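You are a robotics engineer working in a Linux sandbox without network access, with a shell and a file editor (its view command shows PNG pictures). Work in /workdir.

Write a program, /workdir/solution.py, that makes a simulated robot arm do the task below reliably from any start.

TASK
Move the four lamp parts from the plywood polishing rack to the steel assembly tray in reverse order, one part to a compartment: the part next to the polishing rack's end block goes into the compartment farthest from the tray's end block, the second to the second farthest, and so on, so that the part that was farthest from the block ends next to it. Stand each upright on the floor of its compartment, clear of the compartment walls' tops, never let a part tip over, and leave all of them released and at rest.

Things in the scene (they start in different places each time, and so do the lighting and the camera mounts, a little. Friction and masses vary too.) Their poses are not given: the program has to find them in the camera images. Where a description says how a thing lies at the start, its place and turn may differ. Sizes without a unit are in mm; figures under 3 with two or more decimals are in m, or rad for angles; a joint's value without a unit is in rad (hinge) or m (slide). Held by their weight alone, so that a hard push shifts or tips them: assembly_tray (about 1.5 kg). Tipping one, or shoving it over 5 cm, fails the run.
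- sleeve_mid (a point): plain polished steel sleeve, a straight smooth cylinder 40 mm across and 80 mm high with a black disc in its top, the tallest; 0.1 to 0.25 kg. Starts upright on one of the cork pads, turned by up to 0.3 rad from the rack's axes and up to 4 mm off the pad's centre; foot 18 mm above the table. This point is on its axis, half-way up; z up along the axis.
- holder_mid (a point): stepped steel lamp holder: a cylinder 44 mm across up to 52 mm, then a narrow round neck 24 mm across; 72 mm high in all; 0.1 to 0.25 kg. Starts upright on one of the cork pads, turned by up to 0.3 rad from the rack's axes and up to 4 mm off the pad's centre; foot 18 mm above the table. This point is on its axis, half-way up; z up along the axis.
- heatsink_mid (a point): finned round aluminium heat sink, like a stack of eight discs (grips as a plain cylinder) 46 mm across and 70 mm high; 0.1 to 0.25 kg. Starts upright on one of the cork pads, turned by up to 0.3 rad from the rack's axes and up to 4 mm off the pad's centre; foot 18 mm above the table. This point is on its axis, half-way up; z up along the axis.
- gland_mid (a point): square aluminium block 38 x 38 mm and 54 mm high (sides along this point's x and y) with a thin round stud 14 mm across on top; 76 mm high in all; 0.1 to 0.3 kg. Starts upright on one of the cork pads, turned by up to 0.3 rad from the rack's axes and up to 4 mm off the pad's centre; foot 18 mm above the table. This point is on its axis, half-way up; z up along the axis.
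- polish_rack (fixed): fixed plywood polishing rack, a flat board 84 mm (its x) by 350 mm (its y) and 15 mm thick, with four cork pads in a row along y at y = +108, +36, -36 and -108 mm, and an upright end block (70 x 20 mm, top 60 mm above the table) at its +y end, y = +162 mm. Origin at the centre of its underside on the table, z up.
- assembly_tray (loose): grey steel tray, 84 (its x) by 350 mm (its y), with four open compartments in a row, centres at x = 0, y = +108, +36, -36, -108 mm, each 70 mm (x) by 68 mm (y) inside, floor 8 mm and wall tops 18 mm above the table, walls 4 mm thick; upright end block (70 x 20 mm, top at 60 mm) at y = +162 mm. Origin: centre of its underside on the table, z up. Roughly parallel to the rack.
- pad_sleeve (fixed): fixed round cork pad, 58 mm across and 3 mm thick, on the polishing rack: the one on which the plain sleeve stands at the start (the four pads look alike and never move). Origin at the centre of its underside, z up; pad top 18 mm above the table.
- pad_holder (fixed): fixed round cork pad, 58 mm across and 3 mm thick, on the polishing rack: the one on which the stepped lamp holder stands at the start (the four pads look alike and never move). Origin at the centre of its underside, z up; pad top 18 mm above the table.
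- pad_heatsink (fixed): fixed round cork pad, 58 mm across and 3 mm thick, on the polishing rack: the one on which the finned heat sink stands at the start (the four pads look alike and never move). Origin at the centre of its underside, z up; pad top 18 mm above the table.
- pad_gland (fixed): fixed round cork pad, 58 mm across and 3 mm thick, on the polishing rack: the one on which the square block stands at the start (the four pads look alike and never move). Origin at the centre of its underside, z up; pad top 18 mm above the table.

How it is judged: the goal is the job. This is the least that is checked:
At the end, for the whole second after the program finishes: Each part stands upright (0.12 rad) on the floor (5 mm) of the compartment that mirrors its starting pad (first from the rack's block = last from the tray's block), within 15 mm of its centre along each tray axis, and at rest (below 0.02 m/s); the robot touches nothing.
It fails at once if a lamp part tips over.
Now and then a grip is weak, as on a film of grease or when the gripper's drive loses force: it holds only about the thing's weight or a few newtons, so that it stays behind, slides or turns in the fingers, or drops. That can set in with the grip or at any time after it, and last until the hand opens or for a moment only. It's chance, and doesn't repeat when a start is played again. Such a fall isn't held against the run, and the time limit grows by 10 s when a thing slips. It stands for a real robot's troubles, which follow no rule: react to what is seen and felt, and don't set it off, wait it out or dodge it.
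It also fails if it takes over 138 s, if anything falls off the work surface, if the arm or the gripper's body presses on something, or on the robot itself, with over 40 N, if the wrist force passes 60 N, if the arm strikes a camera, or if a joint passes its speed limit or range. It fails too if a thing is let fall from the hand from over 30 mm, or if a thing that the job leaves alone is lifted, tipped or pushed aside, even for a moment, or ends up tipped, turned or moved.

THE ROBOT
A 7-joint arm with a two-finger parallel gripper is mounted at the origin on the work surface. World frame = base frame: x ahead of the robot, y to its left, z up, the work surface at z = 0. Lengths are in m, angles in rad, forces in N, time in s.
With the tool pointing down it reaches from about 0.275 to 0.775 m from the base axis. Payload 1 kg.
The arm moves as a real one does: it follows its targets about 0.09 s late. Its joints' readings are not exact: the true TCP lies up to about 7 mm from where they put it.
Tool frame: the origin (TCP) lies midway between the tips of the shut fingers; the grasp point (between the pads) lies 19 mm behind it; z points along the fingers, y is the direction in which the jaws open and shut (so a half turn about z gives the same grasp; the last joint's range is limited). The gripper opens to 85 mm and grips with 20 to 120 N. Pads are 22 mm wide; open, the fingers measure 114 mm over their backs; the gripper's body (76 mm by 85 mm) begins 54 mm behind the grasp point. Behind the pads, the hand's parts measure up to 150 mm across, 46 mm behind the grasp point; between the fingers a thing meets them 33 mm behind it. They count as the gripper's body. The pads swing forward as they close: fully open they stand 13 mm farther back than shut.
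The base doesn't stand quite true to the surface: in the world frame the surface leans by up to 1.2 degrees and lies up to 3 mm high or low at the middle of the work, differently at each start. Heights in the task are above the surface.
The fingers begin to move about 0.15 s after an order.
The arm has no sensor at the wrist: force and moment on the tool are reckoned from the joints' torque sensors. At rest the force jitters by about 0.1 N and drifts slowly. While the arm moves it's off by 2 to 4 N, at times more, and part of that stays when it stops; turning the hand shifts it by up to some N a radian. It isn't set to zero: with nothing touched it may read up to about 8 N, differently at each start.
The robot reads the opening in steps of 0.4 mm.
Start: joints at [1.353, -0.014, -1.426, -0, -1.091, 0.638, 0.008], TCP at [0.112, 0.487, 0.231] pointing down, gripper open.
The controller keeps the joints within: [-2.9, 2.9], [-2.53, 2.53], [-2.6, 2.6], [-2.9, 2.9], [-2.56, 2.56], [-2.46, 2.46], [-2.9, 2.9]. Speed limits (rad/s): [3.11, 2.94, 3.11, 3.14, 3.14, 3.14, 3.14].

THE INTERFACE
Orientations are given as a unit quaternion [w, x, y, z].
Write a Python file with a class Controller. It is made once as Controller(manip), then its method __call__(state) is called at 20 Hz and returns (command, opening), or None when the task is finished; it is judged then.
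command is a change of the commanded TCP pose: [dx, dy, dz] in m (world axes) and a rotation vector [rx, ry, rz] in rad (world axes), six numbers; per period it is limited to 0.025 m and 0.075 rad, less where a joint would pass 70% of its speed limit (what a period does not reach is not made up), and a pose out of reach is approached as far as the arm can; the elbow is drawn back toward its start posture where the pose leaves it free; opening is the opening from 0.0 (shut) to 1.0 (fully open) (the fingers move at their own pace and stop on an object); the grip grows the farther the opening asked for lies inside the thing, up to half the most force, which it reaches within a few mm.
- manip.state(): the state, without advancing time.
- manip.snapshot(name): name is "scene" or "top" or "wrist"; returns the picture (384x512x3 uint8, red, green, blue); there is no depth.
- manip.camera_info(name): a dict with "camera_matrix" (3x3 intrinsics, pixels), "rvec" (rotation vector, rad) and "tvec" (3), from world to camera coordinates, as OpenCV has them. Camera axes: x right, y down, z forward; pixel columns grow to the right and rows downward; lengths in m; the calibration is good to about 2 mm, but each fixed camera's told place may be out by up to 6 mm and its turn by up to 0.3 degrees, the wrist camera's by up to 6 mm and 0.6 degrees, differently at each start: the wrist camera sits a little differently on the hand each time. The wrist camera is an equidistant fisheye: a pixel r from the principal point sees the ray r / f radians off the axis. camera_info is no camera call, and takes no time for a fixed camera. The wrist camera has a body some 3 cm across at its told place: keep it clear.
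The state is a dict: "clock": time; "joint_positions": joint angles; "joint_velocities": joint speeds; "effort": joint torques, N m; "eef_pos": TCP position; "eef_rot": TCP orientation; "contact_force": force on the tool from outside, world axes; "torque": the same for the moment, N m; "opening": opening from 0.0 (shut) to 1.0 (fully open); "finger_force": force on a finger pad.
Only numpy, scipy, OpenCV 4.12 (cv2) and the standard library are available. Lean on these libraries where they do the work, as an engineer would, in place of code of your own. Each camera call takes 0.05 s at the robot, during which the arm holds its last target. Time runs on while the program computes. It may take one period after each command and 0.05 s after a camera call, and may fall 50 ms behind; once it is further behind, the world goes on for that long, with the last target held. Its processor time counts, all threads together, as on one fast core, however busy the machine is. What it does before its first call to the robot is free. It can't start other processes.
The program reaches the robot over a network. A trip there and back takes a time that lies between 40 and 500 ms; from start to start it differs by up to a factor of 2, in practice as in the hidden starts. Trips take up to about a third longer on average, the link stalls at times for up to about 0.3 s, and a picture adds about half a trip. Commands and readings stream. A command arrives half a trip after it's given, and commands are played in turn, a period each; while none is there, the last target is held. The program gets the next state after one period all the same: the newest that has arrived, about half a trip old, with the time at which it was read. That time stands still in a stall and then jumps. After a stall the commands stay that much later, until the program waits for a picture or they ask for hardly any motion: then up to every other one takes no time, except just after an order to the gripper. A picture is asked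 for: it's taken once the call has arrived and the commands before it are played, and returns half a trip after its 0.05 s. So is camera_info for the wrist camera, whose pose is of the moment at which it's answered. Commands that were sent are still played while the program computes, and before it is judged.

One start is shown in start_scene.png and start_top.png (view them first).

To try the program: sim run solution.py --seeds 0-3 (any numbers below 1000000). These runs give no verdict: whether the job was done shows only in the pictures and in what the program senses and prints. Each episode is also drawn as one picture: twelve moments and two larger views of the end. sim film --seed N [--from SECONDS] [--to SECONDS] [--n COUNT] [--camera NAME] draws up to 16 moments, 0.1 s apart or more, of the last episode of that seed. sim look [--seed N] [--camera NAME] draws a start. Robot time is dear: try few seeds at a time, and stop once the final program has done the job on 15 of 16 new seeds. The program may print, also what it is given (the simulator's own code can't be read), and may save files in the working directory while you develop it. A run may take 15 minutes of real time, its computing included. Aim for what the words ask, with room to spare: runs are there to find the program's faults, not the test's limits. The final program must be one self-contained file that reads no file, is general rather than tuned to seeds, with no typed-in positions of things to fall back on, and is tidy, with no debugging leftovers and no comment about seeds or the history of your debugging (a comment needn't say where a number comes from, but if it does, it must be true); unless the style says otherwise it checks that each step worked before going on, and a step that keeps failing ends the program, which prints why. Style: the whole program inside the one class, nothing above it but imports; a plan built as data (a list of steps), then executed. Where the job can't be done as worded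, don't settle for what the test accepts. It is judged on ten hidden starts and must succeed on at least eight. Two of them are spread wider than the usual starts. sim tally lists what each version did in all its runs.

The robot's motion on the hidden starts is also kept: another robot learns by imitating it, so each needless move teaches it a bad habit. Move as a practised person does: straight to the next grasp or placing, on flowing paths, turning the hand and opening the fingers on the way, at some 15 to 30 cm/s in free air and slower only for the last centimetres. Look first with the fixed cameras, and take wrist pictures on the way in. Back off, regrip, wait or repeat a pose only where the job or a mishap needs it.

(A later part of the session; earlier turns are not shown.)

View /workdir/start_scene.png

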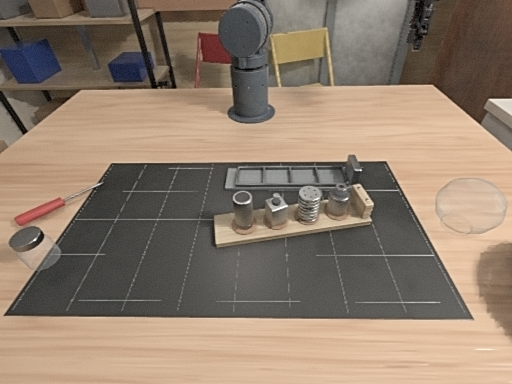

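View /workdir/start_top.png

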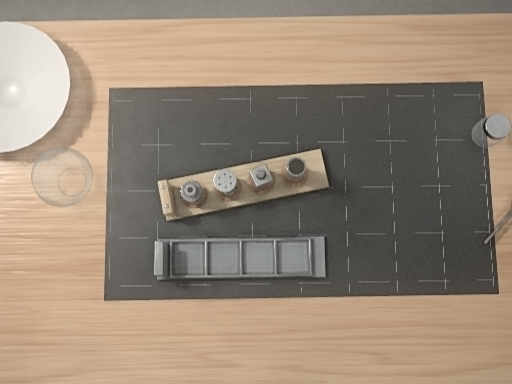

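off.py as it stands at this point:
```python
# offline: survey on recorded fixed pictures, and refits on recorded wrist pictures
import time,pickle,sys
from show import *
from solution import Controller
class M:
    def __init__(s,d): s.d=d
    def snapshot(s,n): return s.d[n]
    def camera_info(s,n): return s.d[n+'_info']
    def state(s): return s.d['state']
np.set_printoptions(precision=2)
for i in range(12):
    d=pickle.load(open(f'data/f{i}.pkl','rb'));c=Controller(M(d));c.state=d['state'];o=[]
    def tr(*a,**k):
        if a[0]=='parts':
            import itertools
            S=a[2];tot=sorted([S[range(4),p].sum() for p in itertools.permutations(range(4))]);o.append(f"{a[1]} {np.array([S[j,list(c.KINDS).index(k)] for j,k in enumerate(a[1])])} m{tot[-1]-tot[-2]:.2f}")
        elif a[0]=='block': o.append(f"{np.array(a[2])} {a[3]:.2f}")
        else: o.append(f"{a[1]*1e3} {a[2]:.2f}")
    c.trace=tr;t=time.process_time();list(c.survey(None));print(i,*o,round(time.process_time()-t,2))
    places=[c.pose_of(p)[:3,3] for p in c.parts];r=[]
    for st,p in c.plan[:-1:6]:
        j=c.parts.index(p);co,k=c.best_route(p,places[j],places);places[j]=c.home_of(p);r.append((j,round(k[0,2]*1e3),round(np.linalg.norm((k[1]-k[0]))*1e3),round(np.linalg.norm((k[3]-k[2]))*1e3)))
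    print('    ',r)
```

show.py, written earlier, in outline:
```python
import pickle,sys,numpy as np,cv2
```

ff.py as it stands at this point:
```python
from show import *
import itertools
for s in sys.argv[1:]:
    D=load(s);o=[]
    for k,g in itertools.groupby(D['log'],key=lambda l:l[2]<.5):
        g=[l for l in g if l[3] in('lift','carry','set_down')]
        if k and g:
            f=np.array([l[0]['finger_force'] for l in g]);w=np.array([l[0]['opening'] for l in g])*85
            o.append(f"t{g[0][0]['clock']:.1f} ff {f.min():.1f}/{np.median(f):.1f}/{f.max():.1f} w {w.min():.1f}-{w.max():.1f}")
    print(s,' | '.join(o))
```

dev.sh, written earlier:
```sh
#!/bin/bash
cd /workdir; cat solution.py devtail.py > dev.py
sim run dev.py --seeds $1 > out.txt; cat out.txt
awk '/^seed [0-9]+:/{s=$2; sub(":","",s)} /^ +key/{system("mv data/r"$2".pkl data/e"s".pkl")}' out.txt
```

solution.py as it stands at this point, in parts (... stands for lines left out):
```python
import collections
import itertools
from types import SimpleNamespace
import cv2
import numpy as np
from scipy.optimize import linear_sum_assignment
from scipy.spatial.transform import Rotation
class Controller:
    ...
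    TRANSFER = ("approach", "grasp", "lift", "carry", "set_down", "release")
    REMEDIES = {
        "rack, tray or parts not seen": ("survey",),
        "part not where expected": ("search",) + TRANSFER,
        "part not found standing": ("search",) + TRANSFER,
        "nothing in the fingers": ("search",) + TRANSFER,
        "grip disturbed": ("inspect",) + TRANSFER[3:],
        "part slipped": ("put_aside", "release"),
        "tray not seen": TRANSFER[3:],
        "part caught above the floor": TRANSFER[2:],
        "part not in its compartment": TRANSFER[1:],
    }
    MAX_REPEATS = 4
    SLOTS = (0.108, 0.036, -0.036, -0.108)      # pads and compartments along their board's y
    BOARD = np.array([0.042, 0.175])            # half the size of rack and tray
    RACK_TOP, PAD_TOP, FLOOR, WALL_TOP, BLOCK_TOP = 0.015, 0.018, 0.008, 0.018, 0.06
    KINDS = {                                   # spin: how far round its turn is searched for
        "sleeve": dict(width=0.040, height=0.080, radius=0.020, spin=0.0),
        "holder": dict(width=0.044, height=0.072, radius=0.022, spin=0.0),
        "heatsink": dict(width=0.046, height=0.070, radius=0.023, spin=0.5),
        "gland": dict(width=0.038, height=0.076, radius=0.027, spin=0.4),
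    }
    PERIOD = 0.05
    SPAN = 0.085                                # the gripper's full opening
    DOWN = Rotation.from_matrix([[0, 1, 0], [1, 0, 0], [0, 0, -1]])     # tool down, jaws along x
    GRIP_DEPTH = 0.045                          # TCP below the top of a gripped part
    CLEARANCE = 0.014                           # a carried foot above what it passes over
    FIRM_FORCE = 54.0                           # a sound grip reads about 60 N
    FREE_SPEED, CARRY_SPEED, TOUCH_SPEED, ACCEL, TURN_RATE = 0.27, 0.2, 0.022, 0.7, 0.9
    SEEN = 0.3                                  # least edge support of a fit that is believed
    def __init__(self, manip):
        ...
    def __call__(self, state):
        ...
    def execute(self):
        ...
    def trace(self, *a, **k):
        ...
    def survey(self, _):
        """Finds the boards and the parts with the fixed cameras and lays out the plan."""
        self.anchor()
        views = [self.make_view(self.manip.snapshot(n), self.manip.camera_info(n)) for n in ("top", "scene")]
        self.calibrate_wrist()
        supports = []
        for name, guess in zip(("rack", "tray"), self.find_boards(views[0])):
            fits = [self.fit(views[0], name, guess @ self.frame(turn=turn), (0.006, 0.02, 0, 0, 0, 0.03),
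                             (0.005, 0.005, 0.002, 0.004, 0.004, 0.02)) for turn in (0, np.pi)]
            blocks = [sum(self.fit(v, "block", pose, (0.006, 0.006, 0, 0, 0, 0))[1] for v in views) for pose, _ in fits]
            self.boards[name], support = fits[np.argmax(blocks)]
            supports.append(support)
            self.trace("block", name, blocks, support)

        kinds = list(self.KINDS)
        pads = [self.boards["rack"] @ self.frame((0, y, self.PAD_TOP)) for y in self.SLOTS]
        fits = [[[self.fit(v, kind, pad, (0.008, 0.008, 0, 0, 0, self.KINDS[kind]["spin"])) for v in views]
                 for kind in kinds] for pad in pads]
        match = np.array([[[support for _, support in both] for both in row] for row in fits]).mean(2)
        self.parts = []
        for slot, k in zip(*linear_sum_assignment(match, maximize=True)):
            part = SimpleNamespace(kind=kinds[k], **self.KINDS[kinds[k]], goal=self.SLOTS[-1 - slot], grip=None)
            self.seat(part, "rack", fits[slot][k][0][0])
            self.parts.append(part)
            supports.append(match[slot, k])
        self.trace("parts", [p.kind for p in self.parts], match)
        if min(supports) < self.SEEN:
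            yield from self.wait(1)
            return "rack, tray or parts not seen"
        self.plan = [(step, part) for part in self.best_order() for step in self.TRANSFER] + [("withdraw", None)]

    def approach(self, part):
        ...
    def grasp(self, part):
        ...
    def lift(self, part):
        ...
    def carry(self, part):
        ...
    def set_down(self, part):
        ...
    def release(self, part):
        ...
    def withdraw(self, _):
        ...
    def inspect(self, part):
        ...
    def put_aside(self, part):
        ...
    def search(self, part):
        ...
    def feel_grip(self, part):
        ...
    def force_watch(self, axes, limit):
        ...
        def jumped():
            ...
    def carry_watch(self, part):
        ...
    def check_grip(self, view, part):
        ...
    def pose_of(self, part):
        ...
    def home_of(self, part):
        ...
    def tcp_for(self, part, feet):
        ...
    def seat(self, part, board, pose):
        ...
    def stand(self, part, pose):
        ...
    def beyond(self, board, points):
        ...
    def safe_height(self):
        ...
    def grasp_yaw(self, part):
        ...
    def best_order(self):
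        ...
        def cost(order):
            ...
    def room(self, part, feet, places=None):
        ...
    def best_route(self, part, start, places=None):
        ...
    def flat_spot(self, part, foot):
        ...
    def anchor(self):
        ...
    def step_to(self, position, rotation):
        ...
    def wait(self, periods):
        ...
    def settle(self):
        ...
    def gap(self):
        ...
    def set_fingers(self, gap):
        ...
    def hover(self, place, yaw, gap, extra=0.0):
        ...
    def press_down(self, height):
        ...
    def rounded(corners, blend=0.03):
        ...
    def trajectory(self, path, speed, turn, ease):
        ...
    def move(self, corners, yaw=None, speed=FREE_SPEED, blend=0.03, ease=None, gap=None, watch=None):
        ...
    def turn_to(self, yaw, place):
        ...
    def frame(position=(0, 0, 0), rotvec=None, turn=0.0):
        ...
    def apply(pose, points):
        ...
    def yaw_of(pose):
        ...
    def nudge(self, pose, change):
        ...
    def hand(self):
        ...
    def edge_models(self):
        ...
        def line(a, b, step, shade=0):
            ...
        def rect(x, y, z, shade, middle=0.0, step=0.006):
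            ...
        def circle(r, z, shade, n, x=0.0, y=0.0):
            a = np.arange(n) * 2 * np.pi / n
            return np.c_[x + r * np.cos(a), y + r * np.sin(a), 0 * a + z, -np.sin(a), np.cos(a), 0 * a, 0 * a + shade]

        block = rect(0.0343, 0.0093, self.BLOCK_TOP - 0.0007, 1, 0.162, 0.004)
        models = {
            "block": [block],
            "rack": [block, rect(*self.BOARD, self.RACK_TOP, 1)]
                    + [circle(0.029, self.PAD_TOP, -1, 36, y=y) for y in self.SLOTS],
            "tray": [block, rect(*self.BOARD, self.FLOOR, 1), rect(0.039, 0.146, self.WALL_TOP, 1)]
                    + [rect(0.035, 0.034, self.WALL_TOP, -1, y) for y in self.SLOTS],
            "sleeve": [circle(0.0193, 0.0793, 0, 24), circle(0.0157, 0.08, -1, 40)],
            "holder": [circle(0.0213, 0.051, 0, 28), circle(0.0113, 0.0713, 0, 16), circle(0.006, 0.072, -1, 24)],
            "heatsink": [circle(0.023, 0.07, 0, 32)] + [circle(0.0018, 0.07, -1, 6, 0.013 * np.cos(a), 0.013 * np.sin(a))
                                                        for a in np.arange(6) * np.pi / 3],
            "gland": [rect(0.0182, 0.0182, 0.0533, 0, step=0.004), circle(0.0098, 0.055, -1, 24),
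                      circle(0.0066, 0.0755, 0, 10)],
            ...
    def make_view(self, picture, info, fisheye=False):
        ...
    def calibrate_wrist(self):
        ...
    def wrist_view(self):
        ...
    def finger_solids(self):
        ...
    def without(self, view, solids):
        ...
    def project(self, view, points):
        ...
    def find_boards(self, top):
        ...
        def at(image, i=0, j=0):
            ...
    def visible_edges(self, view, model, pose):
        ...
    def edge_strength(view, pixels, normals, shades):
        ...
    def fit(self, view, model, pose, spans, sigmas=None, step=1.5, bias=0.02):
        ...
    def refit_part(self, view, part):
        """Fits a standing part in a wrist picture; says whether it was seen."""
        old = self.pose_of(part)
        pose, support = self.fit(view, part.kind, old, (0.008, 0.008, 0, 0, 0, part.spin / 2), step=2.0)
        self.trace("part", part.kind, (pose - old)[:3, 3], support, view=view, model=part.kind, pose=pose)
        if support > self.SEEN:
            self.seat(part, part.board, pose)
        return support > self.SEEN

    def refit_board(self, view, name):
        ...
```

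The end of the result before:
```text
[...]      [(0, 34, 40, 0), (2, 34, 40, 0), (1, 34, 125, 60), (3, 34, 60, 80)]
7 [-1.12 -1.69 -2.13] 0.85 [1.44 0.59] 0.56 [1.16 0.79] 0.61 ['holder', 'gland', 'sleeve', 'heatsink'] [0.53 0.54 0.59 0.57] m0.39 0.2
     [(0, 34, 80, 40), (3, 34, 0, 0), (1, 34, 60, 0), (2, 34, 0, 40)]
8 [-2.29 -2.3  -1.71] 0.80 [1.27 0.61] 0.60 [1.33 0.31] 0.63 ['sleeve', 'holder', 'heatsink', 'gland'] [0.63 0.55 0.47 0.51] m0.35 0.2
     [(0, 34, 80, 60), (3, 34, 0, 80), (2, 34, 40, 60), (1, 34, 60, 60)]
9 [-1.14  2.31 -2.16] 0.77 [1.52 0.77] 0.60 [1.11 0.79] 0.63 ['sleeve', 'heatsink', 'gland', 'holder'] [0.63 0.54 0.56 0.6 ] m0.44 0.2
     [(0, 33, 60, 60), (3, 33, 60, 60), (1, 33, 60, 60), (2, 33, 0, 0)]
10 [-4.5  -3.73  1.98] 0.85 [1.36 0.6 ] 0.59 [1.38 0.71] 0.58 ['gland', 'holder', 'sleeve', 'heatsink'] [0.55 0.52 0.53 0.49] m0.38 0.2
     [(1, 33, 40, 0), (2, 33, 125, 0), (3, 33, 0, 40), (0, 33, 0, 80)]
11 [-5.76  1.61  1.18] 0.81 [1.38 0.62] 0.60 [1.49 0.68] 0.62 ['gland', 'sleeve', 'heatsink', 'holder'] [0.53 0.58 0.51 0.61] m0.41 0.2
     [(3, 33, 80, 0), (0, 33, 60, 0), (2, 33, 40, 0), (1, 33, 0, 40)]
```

```bash
cd /workdir; python3 - <<'E'
s=open('solution.py').read()
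s=s.replace('''        pads = [self.boards["rack"] @ self.frame((0, y, self.PAD_TOP)) for y in self.SLOTS]
        fits = [[[self.fit(v, kind, pad, (0.008, 0.008, 0, 0, 0, self.KINDS[kind]["spin"])) for v in views]
                 for kind in kinds] for pad in pads]
''','''        racks = [self.boards["rack"], self.fit(views[1], "rack", self.boards["rack"], (0.025, 0.016, 0, 0, 0, 0.01))[0]]
        fits = [[[self.fit(view, kind, rack @ self.frame((0, y, self.PAD_TOP)), (0.007, 0.007, 0, 0, 0, size["spin"]))
                  for view, rack in zip(views, racks)] for kind, size in self.KINDS.items()] for y in self.SLOTS]
''')
open('solution.py','w').write(s)
E
OPENBLAS_NUM_THREADS=1 python3 off.py | grep -o "\['.*"
cat > off2.py <<'E'
import time
from show import *
from solution import Controller
from types import SimpleNamespace as NS
np.set_printoptions(precision=2)
c=Controller(None);rng=np.random.default_rng(0)
for s in (0,1,2,3,4,5,6,7,8):
    D=load(s);print('==',s)
    for t,e in D['tr']:
        if not e or e['model'] not in c.KINDS: continue
        name,im,st=D['pics'][e['pic']];c.state=st
        v=c.make_view(im,D['infos']['wrist'],True);v.from_world=e['T']
        v=c.without(v,[c.apply(c.hand(),[(x, y, z) for x, z in ((0.012, -0.077), (0, -0.11)) for y in (-0.07, 0, 0.07)])])
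        k=e['model'];K=c.KINDS[k];t0=time.process_time()
        if ' part ' in t:
            R=[c.fit(v,k,c.nudge(e['pose'],np.r_[rng.uniform(-.004,.004,2),0,0,0,0]),(.008,.008,0,0,0,K['spin']*.7),step=2.) for _ in range(3)]
            dt=(time.process_time()-t0)/3
            oth=[c.fit(v,o,e['pose'],(.008,.008,0,0,0,c.KINDS[o]['spin']/2),step=2.)[1] for o in c.KINDS if o!=k]
            bg=max(c.fit(v,k,c.nudge(e['pose'],np.r_[dx,dy,0,0,0,0]),(.016,.016,0,0,0,K['spin']),step=2.5)[1] for dx,dy in ((.04,0),(-.04,0),(.06,.03),(-.06,.03),(0,.036)))
            pose=R[0][0];part=NS(kind=k,**K,grip=None,slide=0.);rest=pose
            print(f"{k:8s} hover {R[0][1]:.2f} sd {np.std([r[0][:2,3] for r in R],0).max()*1e3:.1f} other {max(oth):.2f} bg {bg:.2f} {dt:.3f}",end=' | ')
            tg=[l[0] for l in D['log'] if l[3]=='lift' and l[0]['clock']>st['clock']][0];c.state=tg
            part.grip=np.linalg.inv(c.hand())@pose;part.grip[1,3]=0
        elif 'in hand' in t:
            c.camera_from_hand=e['T']@e['hand'];c.feel_grip=lambda p:None
            c.trace=lambda *a,**kw:print(f"hand {a[2][2]*1e3:5.1f} {a[3]:.2f} {time.process_time()-t0:.3f}",end=' | ')
            c.check_grip(v,part)
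        else:
            p0=c.hand()@part.grip
            r=c.fit(v,k,p0,(.008,.008,0,0,0,K['spin']/2),step=2.)
            print('placed',(r[0]-p0)[:2,3]*1e3,f"{r[1]:.2f} {time.process_time()-t0:.3f}")
E
OPENBLAS_NUM_THREADS=1 python3 off2.py
```

```text
['sleeve', 'heatsink', 'holder', 'gland'] [0.57 0.51 0.58 0.56] m0.40 0.23
['holder', 'sleeve', 'gland', 'heatsink'] [0.54 0.55 0.5  0.48] m0.34 0.23
['heatsink', 'sleeve', 'gland', 'holder'] [0.48 0.53 0.57 0.57] m0.40 0.22
['sleeve', 'gland', 'holder', 'heatsink'] [0.61 0.57 0.61 0.53] m0.47 0.23
['gland', 'heatsink', 'holder', 'sleeve'] [0.54 0.49 0.56 0.56] m0.39 0.23
['heatsink', 'gland', 'holder', 'sleeve'] [0.54 0.59 0.59 0.57] m0.40 0.22
['sleeve', 'holder', 'gland', 'heatsink'] [0.62 0.55 0.56 0.47] m0.41 0.22
['holder', 'gland', 'sleeve', 'heatsink'] [0.53 0.54 0.59 0.57] m0.39 0.23
['sleeve', 'holder', 'heatsink', 'gland'] [0.63 0.55 0.47 0.58] m0.38 0.23
['sleeve', 'heatsink', 'gland', 'holder'] [0.63 0.54 0.56 0.6 ] m0.44 0.24
['gland', 'holder', 'sleeve', 'heatsink'] [0.55 0.52 0.54 0.49] m0.40 0.23
['gland', 'sleeve', 'heatsink', 'holder'] [0.55 0.59 0.51 0.61] m0.43 0.23
== 0
gland    hover 0.47 sd 0.1 other 0.25 bg 0.24 0.005 | hand  -0.7 0.43 0.004 | hand   0.4 0.39 0.004 | placed [ 0.98 -0.94] 0.39 0.005
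sleeve   hover 0.57 sd 0.0 other 0.23 bg 0.21 0.002 | hand  -0.8 0.53 0.003 | hand  -1.0 0.52 0.002 | placed [ 0.6  -2.79] 0.39 0.003
holder   hover 0.59 sd 0.0 other 0.27 bg 0.19 0.002 | hand  -1.1 0.50 0.003 | hand  -1.0 0.48 0.004 | placed [ 0.02 -2.52] 0.41 0.003
heatsink hover 0.66 sd 0.0 other 0.23 bg 0.25 0.005 | hand  -1.2 0.62 0.005 | hand  -1.1 0.60 0.005 | placed [-0.83 -3.07] 0.39 0.006
== 1
heatsink hover 0.62 sd 0.0 other 0.21 bg 0.28 0.005 | hand  -0.0 0.58 0.005 | hand   0.1 0.60 0.005 | placed [-0.19 -0.31] 0.45 0.006
gland    hover 0.38 sd 0.3 other 0.24 bg 0.21 0.004 | hand  -4.7 0.39 0.005 | hand  -0.8 0.34 0.006 | placed [ 0.6  -2.04] 0.37 0.007
holder   hover 0.52 sd 0.0 other 0.23 bg 0.19 0.002 | hand  -0.7 0.50 0.003 | hand  -0.6 0.50 0.003 | placed [-1.79 -2.14] 0.47 0.003
sleeve   hover 0.58 sd 0.0 other 0.19 bg 0.21 0.002 | hand  -0.6 0.45 0.003 | hand  -0.3 0.41 0.003 | placed [-2.33 -0.52] 0.45 0.002
== 2
gland    hover 0.52 sd 0.0 other 0.25 bg 0.28 0.004 | hand  -0.5 0.43 0.005 | hand  -0.6 0.42 0.004 | placed [-0.03 -1.72] 0.35 0.007
sleeve   hover 0.58 sd 0.1 other 0.20 bg 0.22 0.002 | hand  -0.8 0.52 0.002 | hand  -0.8 0.52 0.002 | placed [-0.82 -1.19] 0.40 0.002
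heatsink hover 0.63 sd 0.0 other 0.19 bg 0.27 0.005 | hand  -1.2 0.62 0.005 | hand  -1.3 0.61 0.005 | placed [-1.49 -2.13] 0.45 0.007
holder   hover 0.53 sd 0.1 other 0.27 bg 0.21 0.002 | hand  -1.1 0.55 0.002 | hand  -1.0 0.50 0.003 | placed [-0.58 -2.01] 0.51 0.003
== 3
gland    hover 0.48 sd 0.0 other 0.24 bg 0.26 0.004 | hand  -0.2 0.38 0.005 | hand  -0.2 0.37 0.005 | placed [-1.81 -1.53] 0.34 0.006
holder   hover 0.55 sd 0.0 other 0.26 bg 0.20 0.002 | hand  -2.0 0.42 0.002 | hand  -1.8 0.41 0.002 | placed [-2.1  -3.08] 0.38 0.003
heatsink hover 0.54 sd 0.0 other 0.22 bg 0.28 0.006 | hand  -2.0 0.60 0.005 | hand  -2.0 0.58 0.006 | placed [-2.37 -2.01] 0.39 0.007
sleeve   hover 0.52 sd 0.2 other 0.23 bg 0.23 0.003 | hand  -2.1 0.43 0.003 | hand  -2.2 0.43 0.003 | placed [ 0.56 -3.75] 0.39 0.004
== 4
gland    hover 0.45 sd 0.6 other 0.27 bg 0.25 0.004 | hand   0.4 0.38 0.004 | hand   0.0 0.38 0.004 | placed [ 0.5  -0.91] 0.36 0.006
sleeve   hover 0.50 sd 0.1 other 0.22 bg 0.20 0.002 | hand  -0.4 0.39 0.002 | hand  -0.4 0.39 0.002 | placed [-0.16 -1.16] 0.37 0.002
holder   hover 0.53 sd 0.0 other 0.26 bg 0.20 0.002 | hand  -1.1 0.47 0.002 | hand  -1.0 0.47 0.002 | placed [-0.36 -2.53] 0.44 0.002
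heatsink hover 0.60 sd 0.0 other 0.18 bg 0.20 0.005 | hand  -1.2 0.60 0.004 | hand  -1.1 0.59 0.004 | placed [-0.53 -2.41] 0.43 0.006
== 5
sleeve   hover 0.56 sd 0.0 other 0.24 bg 0.21 0.002 | hand   0.1 0.51 0.002 | hand  -0.1 0.50 0.002 | placed [ 0.09 -0.34] 0.43 0.002
gland    hover 0.46 sd 0.0 other 0.23 bg 0.25 0.003 | hand   0.3 0.41 0.004 | hand   0.5 0.41 0.004 | placed [ 0.19 -0.94] 0.36 0.005
holder   hover 0.52 sd 0.0 other 0.25 bg 0.21 0.002 | hand  -1.2 0.54 0.002 | hand  -1.0 0.49 0.002 | placed [-0.75 -2.03] 0.43 0.002
heatsink hover 0.63 sd 0.0 other 0.21 bg 0.24 0.005 | hand  -1.0 0.64 0.004 | hand  -1.1 0.63 0.004 | placed [-0.8  -2.39] 0.48 0.007
== 6
sleeve   hover 0.58 sd 0.0 other 0.18 bg 0.19 0.002 | hand  12.0 0.61 0.003 | hand  23.8 0.58 0.002 | == 7
gland    hover 0.47 sd 0.2 other 0.25 bg 0.23 0.004 | hand   0.3 0.40 0.005 | hand   0.2 0.42 0.005 | placed [ 0.82 -0.97] 0.39 0.006
heatsink hover 0.66 sd 0.0 other 0.20 bg 0.20 0.005 | hand  -1.2 0.59 0.005 | hand  -1.2 0.60 0.005 | placed [-0.27 -1.95] 0.42 0.006
sleeve   hover 0.55 sd 0.0 other 0.19 bg 0.19 0.002 | hand  -0.5 0.43 0.002 | hand  -0.6 0.44 0.002 | placed [-0.73 -1.86] 0.38 0.002
holder   hover 0.55 sd 0.0 other 0.22 bg 0.20 0.002 | hand  -0.9 0.48 0.002 | hand   3.2 0.50 0.003 | placed [ 0.23 -2.75] 0.44 0.003
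== 8
holder   hover 0.53 sd 0.0 other 0.28 bg 0.21 0.002 | hand  -0.9 0.55 0.003 | hand  -0.8 0.48 0.003 | placed [-0.61 -3.1 ] 0.44 0.003
gland    hover 0.48 sd 0.0 other 0.27 bg 0.26 0.004 | hand  25.6 0.24 0.005 | hand  -0.2 0.27 0.005 |
```

```bash
cd /workdir; cat > off3.py <<'E'
from show import *
from solution import Controller
np.set_printoptions(precision=2)
c=Controller(None)
def line(a,b,step,shade):
    a,b=np.array(a,float),np.array(b,float);L=np.linalg.norm(b-a);p=np.linspace(a,b,max(3,round(L/step))+2)[1:-1]
    return np.c_[p,np.tile(np.r_[(b-a)/L,shade],(len(p),1))]
def rect(x,y,z,sh,m=0.,step=.004):
    q=[(x,m+y,z),(-x,m+y,z),(-x,m-y,z),(x,m-y,z)];return np.vstack([line(q[i-1],q[i],step,sh) for i in range(4)])
def circle(r,z,sh,n):
    a=np.arange(n)*2*np.pi/n;return np.c_[r*np.cos(a),r*np.sin(a),0*a+z,-np.sin(a),np.cos(a),0*a,0*a+sh]
V=[]
for s in (0,1,2,3,4,5,7):
    D=load(s)
    for t,e in D['tr']:
        if e and e['model']=='gland' and 'placed' not in t:
            v=c.make_view(D['pics'][e['pic']][1],D['infos']['wrist'],True);v.from_world=e['T'];V.append([v,c.fit(v,'gland',e['pose'],(.005,.005,.003,0,0,.1))[0]])
def score(p,sh=0):
    c.models['g']=np.vstack([rect(p[0],p[0],p[1],sh),circle(p[2],p[3],-1,24),circle(p[4],p[5],sh,10)])
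    return np.array([c.fit(v,'g',P,(.001,.001,0,0,0,0),(.003,.003,.002,0,0,.1),step=1.)[1] for v,P in V])
p=np.array([.0182,.0533,.0098,.055,.0066,.0755]);b=score(p);print(b)
for it in range(3):
    for i in range(6):
        for d in (-1,1):
            while True:
                q=p.copy();q[i]+=d*(.0003 if i%2==0 else .0006);r=score(q)
                if r.mean()>b.mean():p,b=q,r
                else:break
    print(p*1e3,b.mean(),b.min())
print(b,score(p,1).mean())
E
OPENBLAS_NUM_THREADS=1 python3 off3.py
```

```text
[0.47 0.49 0.38 0.42 0.37 0.34 0.53 0.4  0.45 0.48 0.37 0.42 0.45 0.37 0.43 0.46 0.43 0.41 0.49 0.4  0.44]
[18.8 52.7 10.1 55.6  6.6 76.1] 0.45505571271705103 0.3584502503014068
[18.8 52.7 10.1 55.6  6.6 76.1] 0.45505571271705103 0.3584502503014068
[18.8 52.7 10.1 55.6  6.6 76.1] 0.45505571271705103 0.3584502503014068
[0.46 0.48 0.42 0.42 0.41 0.36 0.52 0.5  0.47 0.51 0.44 0.42 0.51 0.39 0.45 0.44 0.45 0.47 0.51 0.46 0.48] 0.40699673043123996
```

```bash
cd /workdir; mkdir -p old; cp data/e*.pkl old/; python3 - <<'E'
s=open('solution.py').read()
s=s.replace('''rect(0.0182, 0.0182, 0.0533, 0, step=0.004), circle(0.0098, 0.055, -1, 24),
                      circle(0.0066, 0.0755, 0, 10)]''','''rect(0.0188, 0.0188, 0.0527, 0, step=0.004), circle(0.0101, 0.0555, -1, 24),
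                      circle(0.0066, 0.076, 0, 10)]''')
s=s.replace("pose, support = self.fit(view, part.kind, old, (0.008, 0.008, 0, 0, 0, part.spin / 2), step=2.0)","pose, support = self.fit(view, part.kind, old, (0.008, 0.008, 0, 0, 0, part.spin / 2),\n                                 (0.004, 0.004, 0.001, 0, 0, part.spin / 4), step=2.0)")
open('solution.py','w').write(s)
E
cat > tr.sh <<'E'
for i in "$@"; do echo == $i; python3 show.py $i | grep -v "block\|parts\|mount"| awk '{printf "%s| ", $0} /placed/{print ""}' | sed 's/#[0-9]*//g; s/, /,/g'; done
E
./dev.sh 8-10; bash tr.sh 8 9 10; python3 ff.py 8 9 10
```

```text
seed 8: ran (37.66 s, 0.24 s of it while the program computed)
  peaks (forces smoothed over 0.04 s; joint_speed as a share of its limit): {'wrist_N': 27.4, 'joint_speed': 0.26}
  printed:
    key 16199
    all four parts stand in their compartments
seed 9: ran (34.76 s, 0.24 s of it while the program computed)
  peaks (forces smoothed over 0.04 s; joint_speed as a share of its limit): {'wrist_N': 39.4, 'joint_speed': 0.29}
  printed:
    key 25331
    all four parts stand in their compartments
seed 10: ran (31.59 s, 0.26 s of it while the program computed)
  peaks (forces smoothed over 0.04 s; joint_speed as a share of its limit): {'wrist_N': 25.96, 'joint_speed': 0.3}
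  printed:
    key 30734
    all four parts stand in their compartments
seed 8 drawn, picture: /workdir/pics/film_28_8.png
seed 9 drawn, picture: /workdir/pics/film_28_9.png
seed 10 drawn, picture: /workdir/pics/film_28_10.png
3 run
== 8
3.20 board rack [-0.7,-0.0,-8.1] 0.5747 | 3.20 part sleeve [0.2,-0.6,0.8] 0.6034 | 4.40 grip 0.0387 59.7935 [-0.2,0.4,-0.2] | 4.94 in hand sleeve [0.1,0.0,-0.3] 0.5572 | 8.29 board tray [-2.1,1.0,-0.1] 0.5949 | 8.29 in hand sleeve [0.2,0.1,-0.3] 0.5406 | 9.79 floor touch -0.001 [-0.5,-0.5,-4.6] | 10.39 part sleeve [0.2,0.6,0.6] 0.607 | 10.39 placed [1.1,1.1,0.6] | 
12.94 board rack [-1.6,-0.6,-1.1] 0.6847 | 12.94 part gland [-0.0,-0.3,-0.1] 0.4674 | 14.14 grip 0.0373 58.456 [-0.1,0.4,0.0] | 14.68 in hand gland [-0.0,-0.1,-1.4] 0.505 | 16.07 board tray [3.0,0.7,0.7] 0.4347 | 16.07 in hand gland [0.1,0.1,-1.4] 0.466 | 17.48 floor touch -0.0025 [-0.3,-0.3,-3.7] | 18.07 part gland [-0.4,0.5,-0.4] 0.4637 | 18.07 placed [0.1,0.7,-0.4] | 
20.32 board rack [0.5,-3.1,0.1] 0.614 | 20.32 part heatsink [-0.1,2.5,0.5] 0.6535 | 21.52 grip 0.0448 60.7441 [0.0,0.3,-0.1] | 22.07 in hand heatsink [0.1,-0.1,-1.5] 0.6057 | 24.12 board tray [-1.6,2.7,0.5] 0.5058 | 24.12 in hand heatsink [0.2,-0.1,-1.5] 0.5933 | 25.52 floor touch -0.0026 [-0.3,-0.2,-3.6] | 26.16 part heatsink [-0.3,0.9,-0.1] 0.6804 | 26.16 placed [0.2,1.1,-0.1] | 
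28.80 board rack [-0.1,3.5,0.8] 0.4979 | 28.80 part holder [0.0,-1.2,0.1] 0.5342 | 30.00 grip 0.0423 60.6247 [-0.1,0.4,-0.1] | 30.55 in hand holder [-0.1,0.0,-1.1] 0.5149 | 33.05 board tray [-0.0,-3.3,-0.2] 0.5138 | 33.05 in hand holder [-0.0,0.1,-1.0] 0.487 | 34.80 floor touch -0.003 [-0.4,-0.2,-3.8] | 35.45 part holder [-0.3,1.1,-0.2] 0.5195 | 35.45 placed [0.3,1.3,-0.2] | 
== 9
3.95 board rack [-6.0,-3.1,-12.4] 0.575 | 3.95 part sleeve [0.0,-0.7,0.7] 0.5692 | 5.20 grip 0.0384 61.0348 [0.2,0.5,0.3] | 5.72 in hand sleeve [0.1,-0.1,-0.8] 0.5277 | 8.04 board tray [-4.0,-1.7,10.0] 0.5977 | 8.04 in hand sleeve [0.1,-0.1,-0.9] 0.5219 | 9.44 floor touch -0.0015 [-0.4,-0.4,-4.1] | 10.01 part sleeve [0.5,0.9,0.5] 0.5631 | 10.01 placed [1.1,1.4,0.5] | 
12.13 board rack [-2.3,-0.6,0.7] 0.616 | 12.13 part holder [0.0,-0.9,0.3] 0.5156 | 13.38 grip 0.0423 61.9006 [0.3,0.3,0.1] | 14.00 in hand holder [0.0,0.3,-1.5] 0.4821 | 15.62 board tray [3.6,0.9,-1.4] 0.4904 | 15.62 in hand holder [0.1,0.3,-1.7] 0.4861 | 17.07 floor touch -0.0029 [-0.2,-0.6,-3.3] | 17.64 part holder [0.4,0.7,0.0] 0.4662 | 17.64 placed [0.7,1.3,0.0] | 
19.82 board rack [1.1,0.6,-0.3] 0.5426 | 19.82 part heatsink [-0.1,-1.8,0.0] 0.5692 | 21.07 grip 0.0448 61.7443 [0.3,0.3,0.1] | 21.68 in hand heatsink [0.0,-0.2,-1.7] 0.5962 | 23.26 board tray [-1.4,-1.4,0.0] 0.5858 | 23.26 in hand heatsink [0.1,-0.2,-1.7] 0.5666 | 24.61 floor touch -0.002 [-0.2,-0.1,-3.6] | 25.18 part heatsink [0.0,0.2,0.1] 0.6017 | 25.18 placed [0.4,0.4,0.1] | 
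27.35 board rack [-0.3,-3.1,-1.0] 0.5238 | 27.35 part gland [0.0,1.1,-0.3] 0.4385 | 28.60 grip 0.037 62.6815 [0.3,0.5,0.1] | 29.22 in hand gland [-0.0,-0.2,-2.1] 0.4053 | 30.54 board tray [0.8,3.6,1.4] 0.5101 | 30.54 in hand gland [0.0,-0.2,-2.3] 0.4564 | 32.04 floor touch -0.0042 [-0.1,-0.5,-2.5] | 32.61 part gland [-0.2,0.6,-0.4] 0.3975 | 32.61 placed [0.0,1.1,-0.4] | 
== 10
3.88 board rack [-1.7,-1.7,-6.2] 0.5682 | 3.88 part holder [-0.1,-0.7,0.2] 0.5517 | 5.12 grip 0.0423 60.5401 [0.1,0.5,0.2] | 5.64 in hand holder [0.1,0.2,-0.7] 0.4971 | 6.61 board tray [-0.2,0.3,-0.2] 0.4941 | 6.61 in hand holder [0.0,0.2,-0.6] 0.4758 | 8.36 floor touch -0.0014 [-0.4,0.3,-4.2] | 8.93 part holder [0.2,0.5,0.1] 0.4166 | 8.93 placed [0.9,0.3,0.1] | 
10.88 board rack [-1.4,-0.9,-0.7] 0.5924 | 10.88 part sleeve [0.5,0.3,0.8] 0.5801 | 12.03 grip 0.0387 59.4337 [-0.1,0.5,0.0] | 12.55 in hand sleeve [0.2,-0.0,-0.2] 0.455 | 13.52 board tray [0.9,0.6,0.6] 0.5494 | 13.52 in hand sleeve [0.2,-0.1,-0.2] 0.4803 | 14.77 floor touch 0.0001 [-0.5,0.0,-4.8] | 15.33 part sleeve [0.1,0.2,0.8] 0.4946 | 15.33 placed [1.0,0.2,0.7] | 
17.14 board rack [-1.3,0.1,-0.9] 0.5257 | 17.14 part heatsink [0.2,-0.1,0.1] 0.5804 | 18.34 grip 0.0448 60.7382 [0.2,0.1,0.3] | 18.86 in hand heatsink [0.1,-0.2,-1.1] 0.5604 | 20.02 board tray [0.9,0.1,2.1] 0.6032 | 20.02 in hand heatsink [0.1,-0.2,-1.1] 0.5774 | 21.38 floor touch -0.001 [-0.5,-0.3,-4.7] | 21.94 part heatsink [-0.5,-0.2,0.7] 0.6122 | 21.94 placed [0.1,0.1,0.7] | 
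23.76 board rack [2.8,0.1,0.9] 0.506 | 23.76 part gland [-0.3,0.4,0.1] 0.5078 | 24.91 grip 0.037 61.616 [-0.1,0.4,-0.0] | 25.42 in hand gland [-0.1,-0.4,-0.0] 0.4304 | 27.53 board tray [-3.5,0.3,-4.9] 0.6282 | 27.53 in hand gland [0.0,-0.4,-0.4] 0.5002 | 28.88 floor touch -0.0005 [-0.7,-0.2,-5.1] | 29.45 part gland [-0.3,-0.9,0.2] 0.4216 | 29.45 placed [0.7,-0.7,0.2] | 
8 t4.4 ff 59.8/60.2/62.4 w 38.7-38.7 | t14.1 ff 57.7/58.7/60.8 w 37.3-37.3 | t21.5 ff 60.1/61.2/63.4 w 44.8-44.8 | t30.0 ff 60.0/61.0/63.7 w 42.3-42.3
9 t5.2 ff 59.9/60.1/64.1 w 38.4-38.4 | t13.4 ff 60.1/60.9/64.7 w 42.3-42.3 | t21.1 ff 60.2/61.1/62.6 w 44.8-44.8 | t28.6 ff 60.4/60.4/62.9 w 37.0-37.0
10 t5.1 ff 59.8/60.9/62.8 w 42.3-42.3 | t12.0 ff 59.2/60.1/62.4 w 38.7-38.7 | t18.3 ff 59.9/61.0/64.4 w 44.8-44.8 | t24.9 ff 60.2/60.2/63.0 w 37.0-37.0
```

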